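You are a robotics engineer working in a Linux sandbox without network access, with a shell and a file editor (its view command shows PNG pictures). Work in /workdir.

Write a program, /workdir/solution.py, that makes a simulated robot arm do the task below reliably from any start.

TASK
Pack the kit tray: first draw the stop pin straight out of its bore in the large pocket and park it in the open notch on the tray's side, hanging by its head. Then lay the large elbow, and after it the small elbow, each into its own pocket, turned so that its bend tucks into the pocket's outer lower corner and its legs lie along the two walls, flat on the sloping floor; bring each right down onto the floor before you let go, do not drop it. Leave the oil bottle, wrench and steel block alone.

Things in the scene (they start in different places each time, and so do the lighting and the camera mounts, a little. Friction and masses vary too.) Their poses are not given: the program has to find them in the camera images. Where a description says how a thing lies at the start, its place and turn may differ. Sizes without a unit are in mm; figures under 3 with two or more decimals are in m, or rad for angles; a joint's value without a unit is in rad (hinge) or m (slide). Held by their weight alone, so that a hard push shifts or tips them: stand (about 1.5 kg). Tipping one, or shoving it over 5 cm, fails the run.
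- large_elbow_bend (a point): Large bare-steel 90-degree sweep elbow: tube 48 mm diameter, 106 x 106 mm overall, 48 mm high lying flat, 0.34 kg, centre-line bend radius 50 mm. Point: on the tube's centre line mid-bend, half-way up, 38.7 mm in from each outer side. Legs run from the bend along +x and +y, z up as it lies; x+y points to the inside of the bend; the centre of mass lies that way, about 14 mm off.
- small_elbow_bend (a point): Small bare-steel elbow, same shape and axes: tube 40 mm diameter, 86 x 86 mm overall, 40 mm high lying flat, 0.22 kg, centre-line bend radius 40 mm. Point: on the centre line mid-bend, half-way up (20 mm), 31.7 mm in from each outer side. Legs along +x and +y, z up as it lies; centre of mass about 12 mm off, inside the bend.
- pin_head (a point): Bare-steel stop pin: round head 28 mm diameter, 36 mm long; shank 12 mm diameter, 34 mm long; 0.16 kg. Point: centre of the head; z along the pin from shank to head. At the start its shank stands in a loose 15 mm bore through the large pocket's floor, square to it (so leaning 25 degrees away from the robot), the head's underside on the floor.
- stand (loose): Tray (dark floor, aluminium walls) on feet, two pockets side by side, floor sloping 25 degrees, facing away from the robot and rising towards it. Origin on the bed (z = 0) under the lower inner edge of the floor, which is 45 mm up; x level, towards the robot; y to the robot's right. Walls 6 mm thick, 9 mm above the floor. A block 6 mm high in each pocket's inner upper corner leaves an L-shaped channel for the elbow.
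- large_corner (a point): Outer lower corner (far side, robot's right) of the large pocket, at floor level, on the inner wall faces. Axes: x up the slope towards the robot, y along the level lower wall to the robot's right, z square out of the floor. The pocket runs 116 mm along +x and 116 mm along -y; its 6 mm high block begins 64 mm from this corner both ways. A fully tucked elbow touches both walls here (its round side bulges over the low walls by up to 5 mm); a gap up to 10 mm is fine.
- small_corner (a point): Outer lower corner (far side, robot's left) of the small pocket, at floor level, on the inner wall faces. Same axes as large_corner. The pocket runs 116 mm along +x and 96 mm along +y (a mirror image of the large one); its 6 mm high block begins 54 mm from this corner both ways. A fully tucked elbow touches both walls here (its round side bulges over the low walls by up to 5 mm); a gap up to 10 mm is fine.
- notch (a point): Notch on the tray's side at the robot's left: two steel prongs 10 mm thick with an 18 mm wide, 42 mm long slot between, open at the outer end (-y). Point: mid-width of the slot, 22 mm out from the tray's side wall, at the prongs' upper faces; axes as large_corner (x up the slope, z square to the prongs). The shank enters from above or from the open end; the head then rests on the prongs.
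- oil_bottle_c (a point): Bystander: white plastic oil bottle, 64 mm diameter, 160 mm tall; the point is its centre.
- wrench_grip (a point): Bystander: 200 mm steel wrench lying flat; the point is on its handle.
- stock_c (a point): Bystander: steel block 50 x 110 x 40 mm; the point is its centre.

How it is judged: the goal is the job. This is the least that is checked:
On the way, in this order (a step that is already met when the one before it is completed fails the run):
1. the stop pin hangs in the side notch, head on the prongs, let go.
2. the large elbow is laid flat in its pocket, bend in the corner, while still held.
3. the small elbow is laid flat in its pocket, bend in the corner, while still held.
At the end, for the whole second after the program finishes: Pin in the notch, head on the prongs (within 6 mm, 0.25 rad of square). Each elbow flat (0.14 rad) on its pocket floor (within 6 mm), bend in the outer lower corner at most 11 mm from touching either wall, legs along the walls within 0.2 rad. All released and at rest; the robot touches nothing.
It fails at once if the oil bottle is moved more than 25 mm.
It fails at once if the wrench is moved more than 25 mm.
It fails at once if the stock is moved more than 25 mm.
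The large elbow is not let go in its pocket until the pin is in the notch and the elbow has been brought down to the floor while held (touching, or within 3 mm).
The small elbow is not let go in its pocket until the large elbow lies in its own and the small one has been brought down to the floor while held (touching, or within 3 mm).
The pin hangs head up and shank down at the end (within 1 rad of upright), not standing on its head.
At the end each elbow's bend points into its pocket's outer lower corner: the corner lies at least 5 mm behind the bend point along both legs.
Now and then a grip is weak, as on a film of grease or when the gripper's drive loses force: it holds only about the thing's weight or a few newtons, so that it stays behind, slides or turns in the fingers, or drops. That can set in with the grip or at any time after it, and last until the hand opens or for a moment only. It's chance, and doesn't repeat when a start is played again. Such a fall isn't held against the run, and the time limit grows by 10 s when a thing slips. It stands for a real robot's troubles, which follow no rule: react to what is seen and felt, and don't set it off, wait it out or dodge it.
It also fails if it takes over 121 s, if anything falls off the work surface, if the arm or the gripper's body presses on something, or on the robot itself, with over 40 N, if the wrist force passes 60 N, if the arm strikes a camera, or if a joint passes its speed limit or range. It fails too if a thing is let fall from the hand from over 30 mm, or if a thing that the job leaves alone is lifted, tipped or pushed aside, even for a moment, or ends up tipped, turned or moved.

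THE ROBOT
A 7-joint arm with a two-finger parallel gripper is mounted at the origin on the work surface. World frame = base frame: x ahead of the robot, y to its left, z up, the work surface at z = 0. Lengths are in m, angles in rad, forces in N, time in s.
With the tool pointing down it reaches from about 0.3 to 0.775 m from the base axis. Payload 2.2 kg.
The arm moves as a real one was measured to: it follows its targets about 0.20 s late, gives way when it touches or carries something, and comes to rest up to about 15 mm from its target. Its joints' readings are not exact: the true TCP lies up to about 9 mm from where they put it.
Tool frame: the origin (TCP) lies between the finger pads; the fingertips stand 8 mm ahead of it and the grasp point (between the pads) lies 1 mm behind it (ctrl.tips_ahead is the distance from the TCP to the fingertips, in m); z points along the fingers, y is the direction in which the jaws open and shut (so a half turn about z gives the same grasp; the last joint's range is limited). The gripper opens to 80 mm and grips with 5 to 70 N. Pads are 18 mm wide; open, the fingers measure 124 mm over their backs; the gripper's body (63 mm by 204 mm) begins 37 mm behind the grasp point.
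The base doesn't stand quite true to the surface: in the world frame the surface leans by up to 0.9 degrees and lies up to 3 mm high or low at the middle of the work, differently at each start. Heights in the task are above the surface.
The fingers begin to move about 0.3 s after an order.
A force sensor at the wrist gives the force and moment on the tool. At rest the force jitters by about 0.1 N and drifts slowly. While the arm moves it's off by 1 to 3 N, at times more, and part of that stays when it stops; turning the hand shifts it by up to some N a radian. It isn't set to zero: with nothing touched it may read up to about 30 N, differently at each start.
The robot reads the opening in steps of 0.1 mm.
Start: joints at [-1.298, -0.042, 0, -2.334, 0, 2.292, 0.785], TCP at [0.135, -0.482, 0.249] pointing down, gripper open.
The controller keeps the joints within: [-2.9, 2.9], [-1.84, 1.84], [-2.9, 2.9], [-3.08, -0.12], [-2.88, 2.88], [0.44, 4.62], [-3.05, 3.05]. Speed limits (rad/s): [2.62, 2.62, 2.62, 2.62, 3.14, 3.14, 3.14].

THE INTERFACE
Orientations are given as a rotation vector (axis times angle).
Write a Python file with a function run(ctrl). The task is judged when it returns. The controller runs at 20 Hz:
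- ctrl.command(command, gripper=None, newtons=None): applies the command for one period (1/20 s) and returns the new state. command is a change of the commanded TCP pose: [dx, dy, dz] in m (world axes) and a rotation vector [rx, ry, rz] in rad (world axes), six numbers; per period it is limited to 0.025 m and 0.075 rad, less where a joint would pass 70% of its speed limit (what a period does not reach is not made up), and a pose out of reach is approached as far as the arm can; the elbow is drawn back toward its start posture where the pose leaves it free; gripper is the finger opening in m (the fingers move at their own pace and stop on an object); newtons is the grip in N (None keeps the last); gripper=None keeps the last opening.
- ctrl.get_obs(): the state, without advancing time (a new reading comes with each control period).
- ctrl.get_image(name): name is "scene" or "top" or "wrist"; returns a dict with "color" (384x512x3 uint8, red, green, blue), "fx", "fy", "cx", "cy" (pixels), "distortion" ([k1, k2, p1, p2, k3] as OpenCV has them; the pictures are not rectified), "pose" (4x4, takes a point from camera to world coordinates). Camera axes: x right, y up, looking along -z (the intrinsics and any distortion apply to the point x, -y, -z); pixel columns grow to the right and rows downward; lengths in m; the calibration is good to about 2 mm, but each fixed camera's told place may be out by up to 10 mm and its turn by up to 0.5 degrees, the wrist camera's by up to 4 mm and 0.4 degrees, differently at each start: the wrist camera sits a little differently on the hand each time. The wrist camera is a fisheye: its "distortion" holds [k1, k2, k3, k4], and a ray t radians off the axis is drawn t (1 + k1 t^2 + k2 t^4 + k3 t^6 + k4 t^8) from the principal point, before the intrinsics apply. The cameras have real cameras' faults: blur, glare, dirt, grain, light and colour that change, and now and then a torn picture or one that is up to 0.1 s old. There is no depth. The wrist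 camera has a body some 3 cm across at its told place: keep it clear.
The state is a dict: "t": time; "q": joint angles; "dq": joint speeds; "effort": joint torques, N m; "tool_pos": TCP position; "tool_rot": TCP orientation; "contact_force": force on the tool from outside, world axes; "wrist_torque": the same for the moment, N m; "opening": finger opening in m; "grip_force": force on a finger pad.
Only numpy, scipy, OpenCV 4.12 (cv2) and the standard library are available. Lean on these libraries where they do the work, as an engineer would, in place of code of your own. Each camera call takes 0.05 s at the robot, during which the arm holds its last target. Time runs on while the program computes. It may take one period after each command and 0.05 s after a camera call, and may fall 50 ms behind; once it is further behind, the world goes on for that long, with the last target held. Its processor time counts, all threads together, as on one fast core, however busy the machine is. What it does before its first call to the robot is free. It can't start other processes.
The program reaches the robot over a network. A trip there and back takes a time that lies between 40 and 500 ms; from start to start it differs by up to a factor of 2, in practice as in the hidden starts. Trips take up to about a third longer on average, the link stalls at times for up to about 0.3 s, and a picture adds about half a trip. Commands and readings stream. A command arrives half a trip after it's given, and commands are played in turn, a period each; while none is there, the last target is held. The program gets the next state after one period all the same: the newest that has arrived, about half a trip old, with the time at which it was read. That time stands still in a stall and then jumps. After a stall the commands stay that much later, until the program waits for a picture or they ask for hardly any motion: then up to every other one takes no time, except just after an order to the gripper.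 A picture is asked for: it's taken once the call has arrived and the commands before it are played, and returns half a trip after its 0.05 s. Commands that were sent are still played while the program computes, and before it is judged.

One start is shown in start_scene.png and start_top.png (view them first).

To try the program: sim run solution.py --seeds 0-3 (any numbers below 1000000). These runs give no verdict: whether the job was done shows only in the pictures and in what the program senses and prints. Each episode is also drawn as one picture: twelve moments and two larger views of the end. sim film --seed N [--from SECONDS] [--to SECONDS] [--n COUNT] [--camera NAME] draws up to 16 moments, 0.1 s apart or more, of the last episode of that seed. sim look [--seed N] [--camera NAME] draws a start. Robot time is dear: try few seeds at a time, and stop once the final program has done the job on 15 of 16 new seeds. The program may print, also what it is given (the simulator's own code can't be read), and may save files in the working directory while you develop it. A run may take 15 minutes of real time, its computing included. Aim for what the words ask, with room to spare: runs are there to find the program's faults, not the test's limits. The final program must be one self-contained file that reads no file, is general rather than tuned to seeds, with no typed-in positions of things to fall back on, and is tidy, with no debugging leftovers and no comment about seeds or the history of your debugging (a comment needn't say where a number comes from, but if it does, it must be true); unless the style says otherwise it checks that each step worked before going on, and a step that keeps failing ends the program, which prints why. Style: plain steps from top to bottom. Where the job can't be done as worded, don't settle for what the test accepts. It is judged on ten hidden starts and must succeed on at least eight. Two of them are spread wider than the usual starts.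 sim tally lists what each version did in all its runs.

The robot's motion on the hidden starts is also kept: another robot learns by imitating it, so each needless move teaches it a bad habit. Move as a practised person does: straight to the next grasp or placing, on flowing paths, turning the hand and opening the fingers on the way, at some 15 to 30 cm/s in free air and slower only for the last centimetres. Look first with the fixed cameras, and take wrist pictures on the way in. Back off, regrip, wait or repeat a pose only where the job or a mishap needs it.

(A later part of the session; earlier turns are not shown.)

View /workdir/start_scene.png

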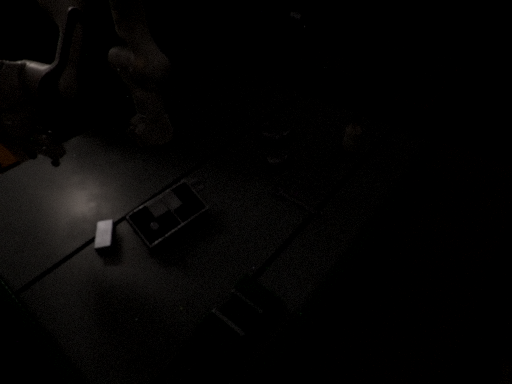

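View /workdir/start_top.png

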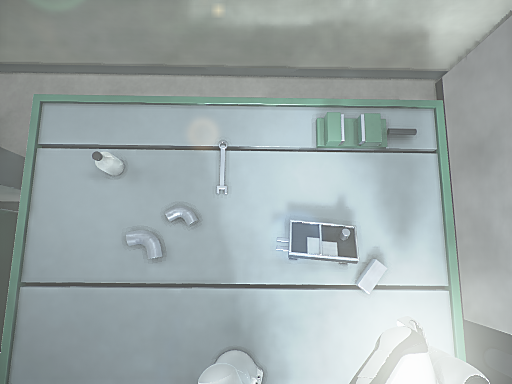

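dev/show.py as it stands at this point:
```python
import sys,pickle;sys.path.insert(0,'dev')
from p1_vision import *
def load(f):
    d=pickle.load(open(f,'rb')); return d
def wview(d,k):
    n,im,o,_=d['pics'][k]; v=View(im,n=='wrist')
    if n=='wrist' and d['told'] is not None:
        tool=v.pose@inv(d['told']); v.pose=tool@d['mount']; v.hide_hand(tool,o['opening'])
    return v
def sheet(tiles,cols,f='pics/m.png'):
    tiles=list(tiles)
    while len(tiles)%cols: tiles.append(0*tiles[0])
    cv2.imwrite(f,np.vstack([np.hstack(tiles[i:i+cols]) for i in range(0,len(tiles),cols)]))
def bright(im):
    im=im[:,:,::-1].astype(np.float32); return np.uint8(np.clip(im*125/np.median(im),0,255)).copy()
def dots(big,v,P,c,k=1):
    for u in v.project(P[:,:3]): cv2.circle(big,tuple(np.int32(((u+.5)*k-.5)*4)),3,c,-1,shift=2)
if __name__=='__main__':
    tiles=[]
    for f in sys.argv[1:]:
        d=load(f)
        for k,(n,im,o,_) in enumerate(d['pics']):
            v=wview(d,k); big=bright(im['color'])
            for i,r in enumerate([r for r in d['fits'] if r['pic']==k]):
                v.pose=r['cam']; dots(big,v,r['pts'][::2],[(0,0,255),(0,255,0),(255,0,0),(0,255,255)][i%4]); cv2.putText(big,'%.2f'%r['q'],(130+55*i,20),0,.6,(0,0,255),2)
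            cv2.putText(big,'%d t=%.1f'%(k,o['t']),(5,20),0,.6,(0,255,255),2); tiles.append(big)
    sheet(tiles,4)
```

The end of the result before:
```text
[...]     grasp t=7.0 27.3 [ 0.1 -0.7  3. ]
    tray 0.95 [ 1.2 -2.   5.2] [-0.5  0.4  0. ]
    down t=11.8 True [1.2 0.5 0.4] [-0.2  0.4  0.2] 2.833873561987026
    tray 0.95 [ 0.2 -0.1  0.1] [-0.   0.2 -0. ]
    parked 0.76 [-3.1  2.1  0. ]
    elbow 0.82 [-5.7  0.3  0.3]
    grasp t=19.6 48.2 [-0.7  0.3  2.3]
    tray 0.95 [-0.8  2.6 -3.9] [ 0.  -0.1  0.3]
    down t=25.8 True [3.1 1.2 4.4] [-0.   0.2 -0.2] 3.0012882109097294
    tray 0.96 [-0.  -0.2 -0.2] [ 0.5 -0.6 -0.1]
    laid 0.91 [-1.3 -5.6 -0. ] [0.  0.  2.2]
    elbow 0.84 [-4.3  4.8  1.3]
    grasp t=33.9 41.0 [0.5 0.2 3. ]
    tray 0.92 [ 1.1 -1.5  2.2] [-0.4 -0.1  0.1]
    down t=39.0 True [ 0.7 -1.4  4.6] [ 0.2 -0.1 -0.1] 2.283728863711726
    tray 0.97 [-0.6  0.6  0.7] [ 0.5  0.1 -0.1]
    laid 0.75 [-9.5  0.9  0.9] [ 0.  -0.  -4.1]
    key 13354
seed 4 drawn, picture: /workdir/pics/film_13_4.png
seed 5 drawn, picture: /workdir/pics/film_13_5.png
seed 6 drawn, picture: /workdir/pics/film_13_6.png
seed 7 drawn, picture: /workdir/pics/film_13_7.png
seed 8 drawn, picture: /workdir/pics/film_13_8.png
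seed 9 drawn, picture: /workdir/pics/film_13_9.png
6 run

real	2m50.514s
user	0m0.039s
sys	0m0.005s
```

```bash
cd /workdir; cat > dev/t8.py <<'E'
import sys;sys.path.insert(0,'dev')
from show import *
tiles=[]
for f in sys.argv[1:]:
    d=load(f)
    for r in d['fits']:
        if 'elbow' in r['thing'] and r['pose'][2,3]>.05:
            v=wview(d,r['pic']); big=cv2.resize(bright(d['pics'][r['pic']][1]['color']),None,fx=2,fy=2,interpolation=cv2.INTER_CUBIC); dots(big,v,r['pts'][::3],(0,0,255),2); tiles.append(big[130:660,300:780])
sheet(tiles,4)
E
python3 dev/t8.py data/rb_*.pkl
```

View /workdir/pics/m.png

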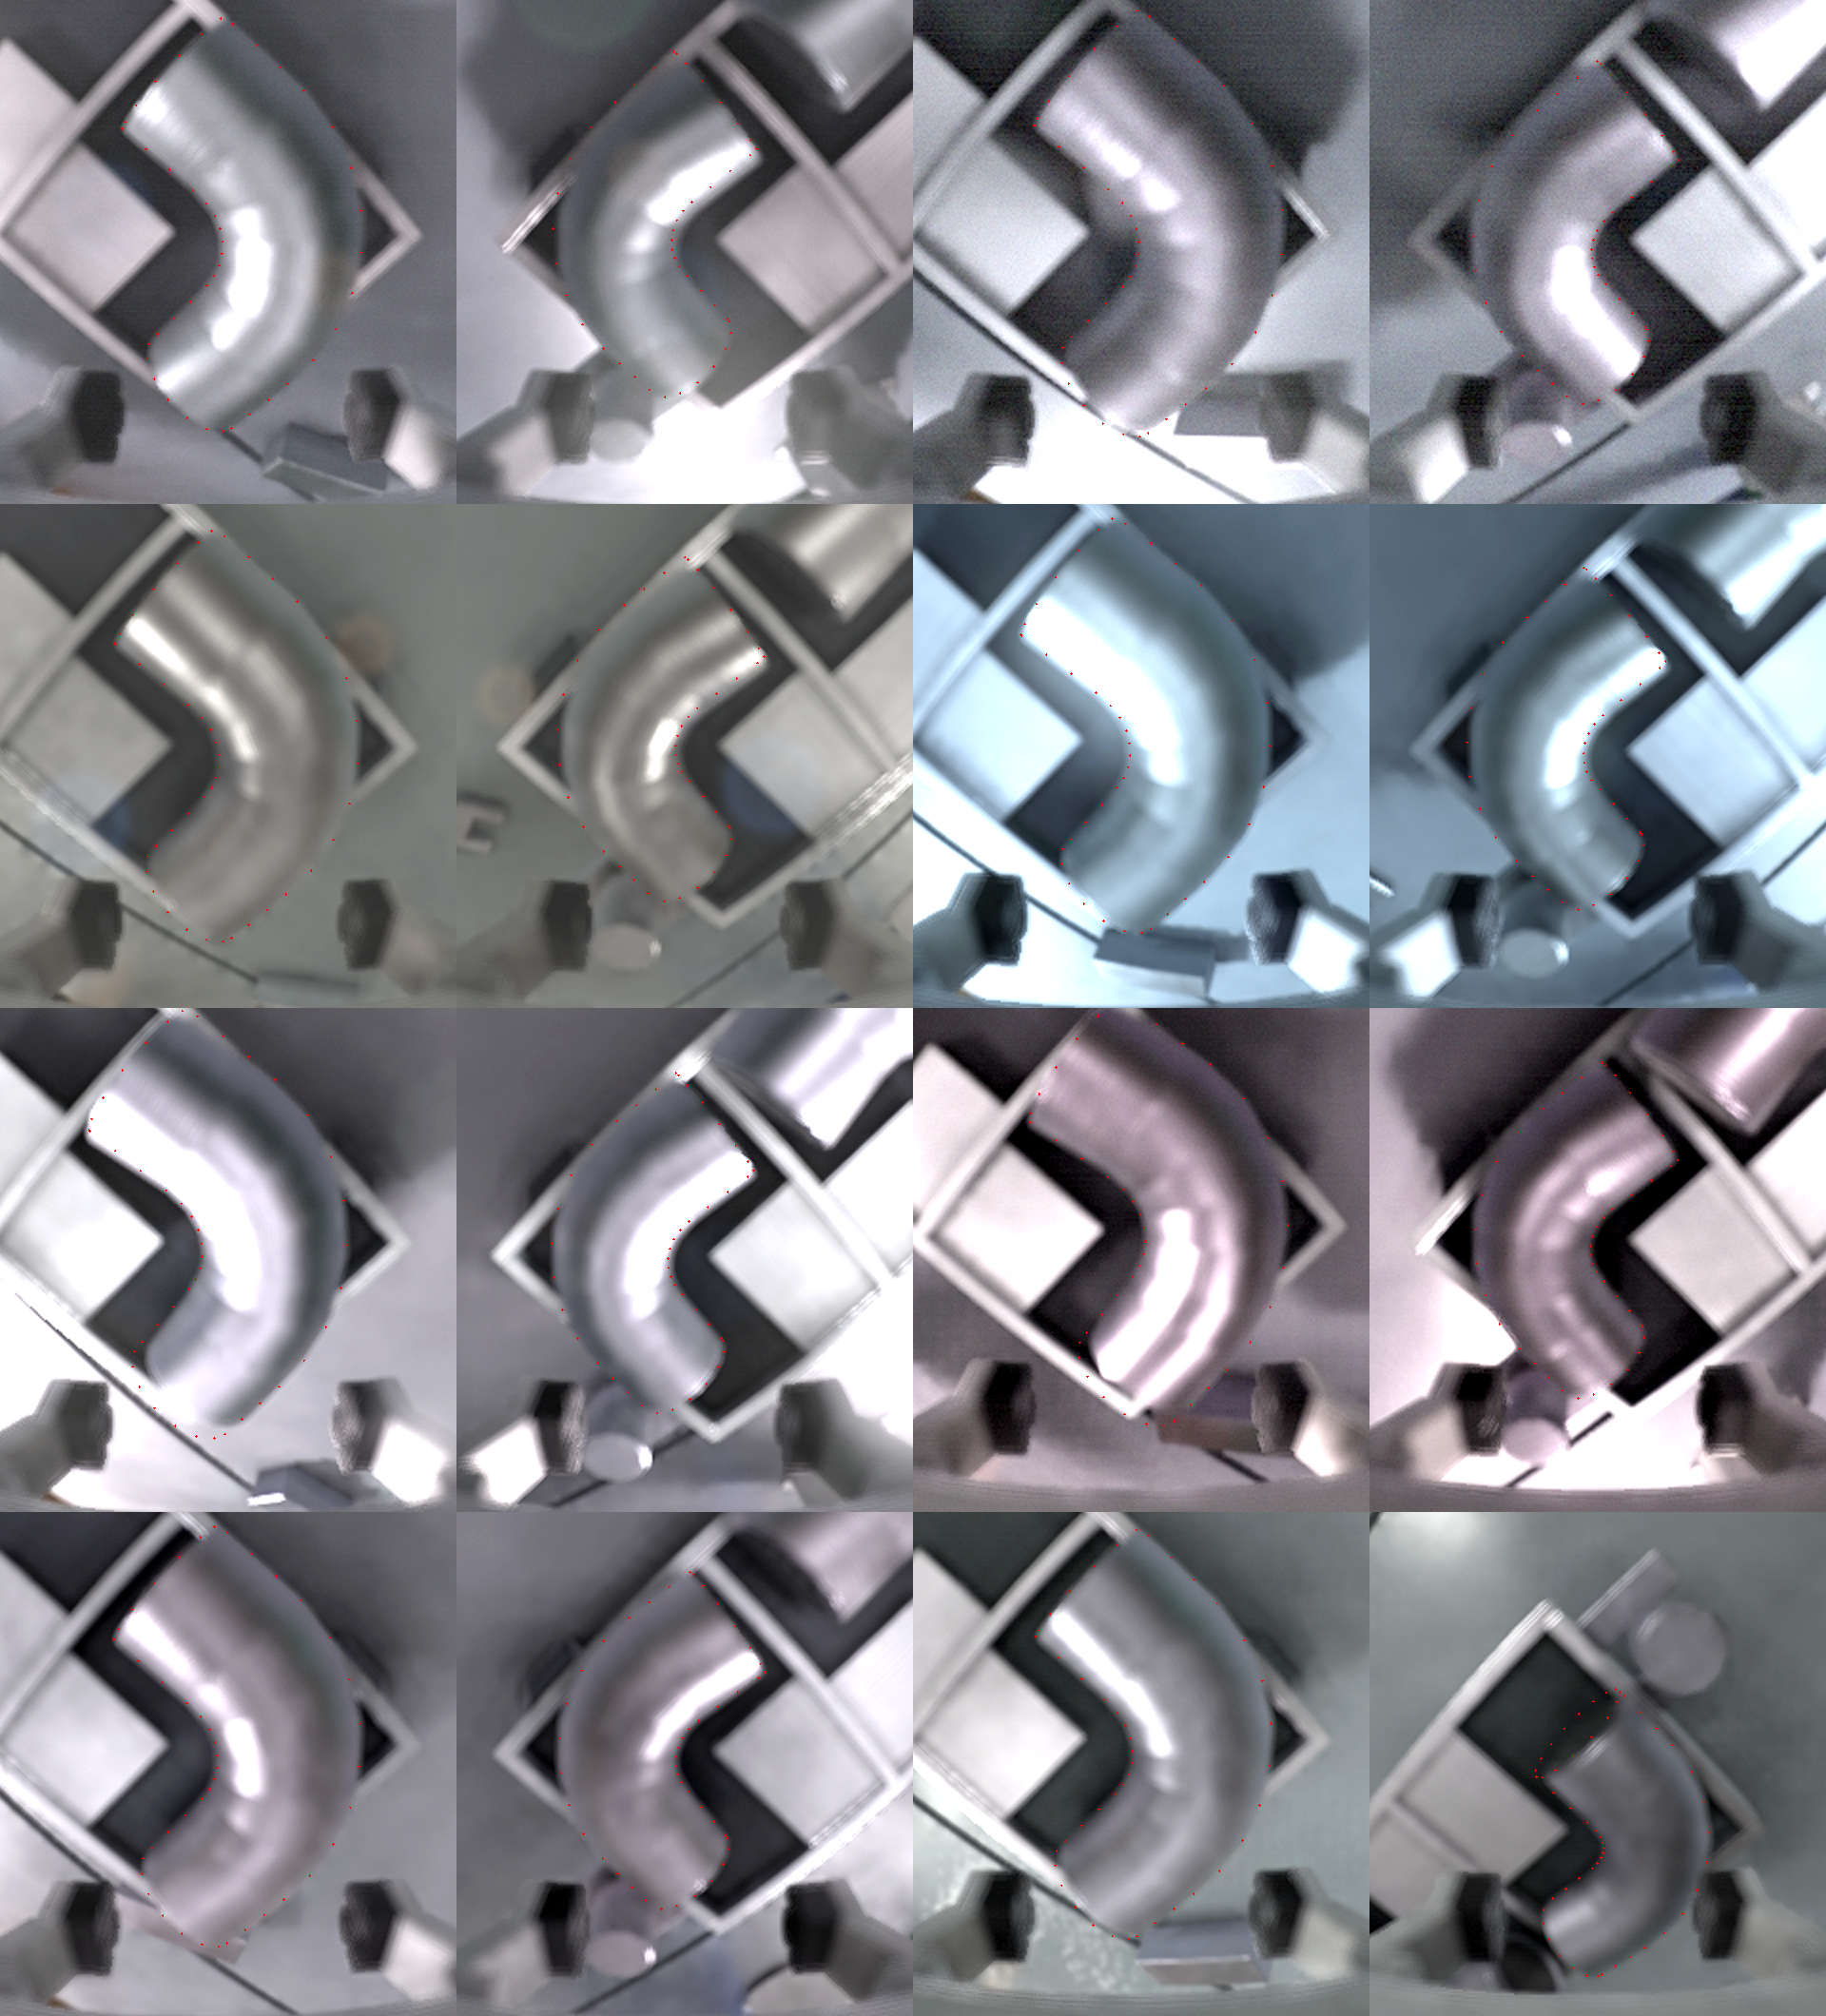

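```bash
cd /workdir; cat > dev/fit2.py <<'E'
import sys;sys.path.insert(0,'dev')
from show import *
PR=dict(fine=1.3,wide=3.5,along=3.,k=1.,floor=.3,rel=.3,chroma=2.,prior=.02,sharp=1.,pw=1)
NB=12
def kernels():
    y,x=np.mgrid[-9:10,-9:10];out=[]
    for a in np.arange(NB)*np.pi/NB:
        n=x*np.cos(a)+y*np.sin(a);t=-x*np.sin(a)+y*np.cos(a)
        ks=[n*np.exp(-.5*(n/s)**2-.5*(t/PR['along'])**2) for s in(PR['fine'],PR['wide'])];ks=[k/(k*n).sum() for k in ks]
        out.append([np.float32(k) for k in ks])
    return out
def table(col,box):
    u0,v0,u1,v1=box;im=np.float32(col[v0:v1,u0:u1]);g=im.mean(2);ch=(im[...,0]-im[...,1])*PR['chroma']*.5
    T=[];im=np.dstack([g,ch])
    for f,w in kernels():
        a=cv2.filter2D(im,-1,f);b=a-PR['sharp']*cv2.filter2D(im,-1,w)
        b=np.where(a*b>0,np.sign(a)*np.minimum(abs(a),abs(b)),0);T.append(np.sqrt((b*b).sum(2)))
    T=np.array(T);m=T.max(0);s0=PR['floor']+PR['k']*np.median(m)+PR['rel']*np.sqrt(cv2.GaussianBlur(m*m,(0,0),5))
    T=T**PR['pw'];return np.float32(T/(T+s0**PR['pw']))
def fit2(views,outline,guess,freedoms,seed=0):
    freedoms=np.array(freedoms);n=len(freedoms)
    def posed(a): m=a@freedoms;return guess@frame(m[:3],m[3:])
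    tabs=[]
    for v in views:
        e=outline(apply(inv(guess),v.pose[:3,3]));px=v.project(apply(guess,e[:,:3]));lo=np.maximum(px.min(0)-40,0);hi=np.minimum(px.max(0)+40,(512,384));box=np.int32([*lo,*hi]);T=table(v.color,box)
        T[:,v.hidden[box[1]:box[3],box[0]:box[2]]>0]=.25;tabs.append((box,T))
    def scorer(a0):
        L=[]
        for v,(box,T) in zip(views,tabs):
            P=posed(a0);e=outline(apply(inv(P),v.pose[:3,3]));p=e[:,:3]
            px=v.project([apply(P,p),apply(P,p+MM*e[:,3:6])]+[apply(posed(a0+s),p) for s in .02*np.eye(n)]);t=px[1]-px[0];w=np.minimum(np.linalg.norm(t,axis=1)/np.median(np.linalg.norm(t,axis=1)),1)
            b=np.int32(np.round((np.arctan2(t[:,1],t[:,0])+np.pi/2)/np.pi*NB))%NB
            L.append((px[0]-box[:2],(px[2:]-px[0]).reshape(n,-1)/.02,b,w/w.sum(),T))
        def sc(A):
            s=0
            for p0,J,b,w,T in L:
                u=np.int32(np.float32(A-a0)@np.float32(J)+np.float32(p0.ravel()+.5)).reshape(len(A),-1,2)
                s=s+T[b,np.clip(u[...,1],0,T.shape[1]-1),np.clip(u[...,0],0,T.shape[2]-1)]@w
            return s/len(L)-PR['prior']*(A*A).sum(1)
        return sc
    sc=scorer(np.zeros(n));A=TRIALS[:,:n];S=sc(A)
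    for r,(keep,sp) in enumerate(((32,.25),(16,.15),(8,.1),(2,.06),(1,.04))):
        B=A[np.argsort(-S)[:keep]]
        if r==3: sc=scorer(B[0])
        J=np.vstack([0*B[:1],TRIALS[:2048//keep//(1+3*(r>2)),:n]*sp]);A=(B[:,None]+J).reshape(-1,n);S=sc(A)
    a=A[S.argmax()];return posed(a),S.max()+PR['prior']*a@a
def wv(d,k): v=wview(d,k);v.color=d['pics'][k][1]['color'];return v
def table_free(e,t,z,r): return slides(t*MM*X,t*MM*Y,z*MM*Z)+turns(e.centre*.5,r*DEG*Z)
E
cat > dev/gt.py <<'E'
from fit2 import *
import glob
np.set_printoptions(precision=1,suppress=True,linewidth=200);G=[];tiles=[]
for f in sorted(glob.glob('data/r[ab]_*.pkl')):
    d=load(f)
    for k,n in d['notes']:
        if 'elbow' not in n: continue
        e=LARGE if 'large' in n['elbow'] else SMALL; vs=[wv(d,k+j) for j in(-1,0)]
        g=shifted(n['guess'],4*MM*Z); P,q=fit2(vs,e.outline,g,table_free(e,14,4,12)); P,q=fit2(vs,e.outline,P,table_free(e,4,5,4))
        print(f,e.name,(P[:3,3]-n['guess'][:3,3])*1e3,turn_of(inv(n['guess'])@P)[2]/DEG,'old',(n['lying'][:3,3]-P[:3,3])*1e3,'%.2f'%q)
        G.append((f,k-1,e.name,P,n['guess'])); v=vs[1];big=cv2.resize(bright(v.color),None,fx=1.5,fy=1.5,interpolation=cv2.INTER_CUBIC);dots(big,v,apply(P,e.outline(apply(inv(P),v.pose[:3,3]))[::2,:3]),(0,0,255),1.5);tiles.append(big[130:510,245:565])
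pickle.dump(G,open('data/gt.pkl','wb'));sheet(tiles,6)
E
time python3 dev/gt.py
```

View /workdir/pics/m.png

```text
data/ra_48823.pkl large elbow [-10.9   1.5   2.2] 2.2123308633267884 old [ 2.  -2.7  5.9] 0.51
data/ra_48823.pkl small elbow [-5.4  3.4  5. ] -5.530330801904197 old [ 0.6 -0.3  0.1] 0.55
data/ra_79067.pkl large elbow [-2.  -6.4  0.2] -3.629531511068344 old [ 0.  -0.1 -0.3] 0.52
data/ra_79067.pkl small elbow [-2.8  4.7  1.4] 2.00638116851449 old [ 0.6 -0.1 -0.2] 0.55
data/rb_13354.pkl large elbow [-6.4  0.8  0.4] 3.289276200532914 old [ 0.6 -0.5 -0.1] 0.55
data/rb_13354.pkl small elbow [-5.   4.9  1.2] 2.4432107333838884 old [ 0.7 -0.1  0.1] 0.58
data/rb_20770.pkl large elbow [5.4 4.6 5.6] -9.924100796580316 old [ -8.3  -6.1 -11.7] 0.48
data/rb_20770.pkl small elbow [1.4 7.6 3.2] 3.203325421661139 old [-0.1  0.  -0.6] 0.52
data/rb_23058.pkl large elbow [3.9 8.4 7.5] 5.67873532772064 old [ 0.9 -0.4 -2.1] 0.51
data/rb_23058.pkl small elbow [-4.9  4.6 10.2] 3.622220622003077 old [  1.2   4.8 -16.3] 0.42
data/rb_54916.pkl large elbow [-2.2  2.7  9.5] -2.727285139113662 old [-1.7  0.1 -4.2] 0.52
data/rb_54916.pkl small elbow [2.1 8.8 7.2] -1.9010769499838327 old [ 0.   0.2 -0. ] 0.46
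data/rb_64198.pkl large elbow [-4.2  3.2  3.6] 4.64731330826878 old [-1.2  5.9  6.9] 0.62
data/rb_64198.pkl small elbow [-5.5  3.1  2.2] 1.7565781305730328 old [ 0.5  0.3 -0.7] 0.56
data/rb_65773.pkl large elbow [-5.5 -0.6 12.1] -11.223895102590319 old [ -4.4   4.7 -20.3] 0.55
data/rb_65773.pkl small elbow [-3.5  7.3  6.9] 6.698639133572575 old [ 0.6 -0.1  0.1] 0.56
data/rb_65773.pkl small elbow [0.9 2.  5.1] -4.470754990130659 old [0.3 0.1 0.2] 0.59
data/rb_68557.pkl large elbow [-1.6  4.5  6.6] -8.324111245274544 old [-1.4 -0.6 -9.9] 0.59
data/rb_68557.pkl small elbow [-3.6  4.1  4.5] 7.04301076978445 old [-0.1 -0.4 -1.1] 0.52
data/rb_80771.pkl large elbow [-2.9  8.1  2.3] 0.13160483926534763 old [ 0.5 -0.2  1.3] 0.58
data/rb_80771.pkl small elbow [-6.6  9.4  0.4] 1.4787419413030118 old [ 0.4 -0.1  0.4] 0.64

real	1m0.970s
user	1m19.243s
sys	0m2.321s
```

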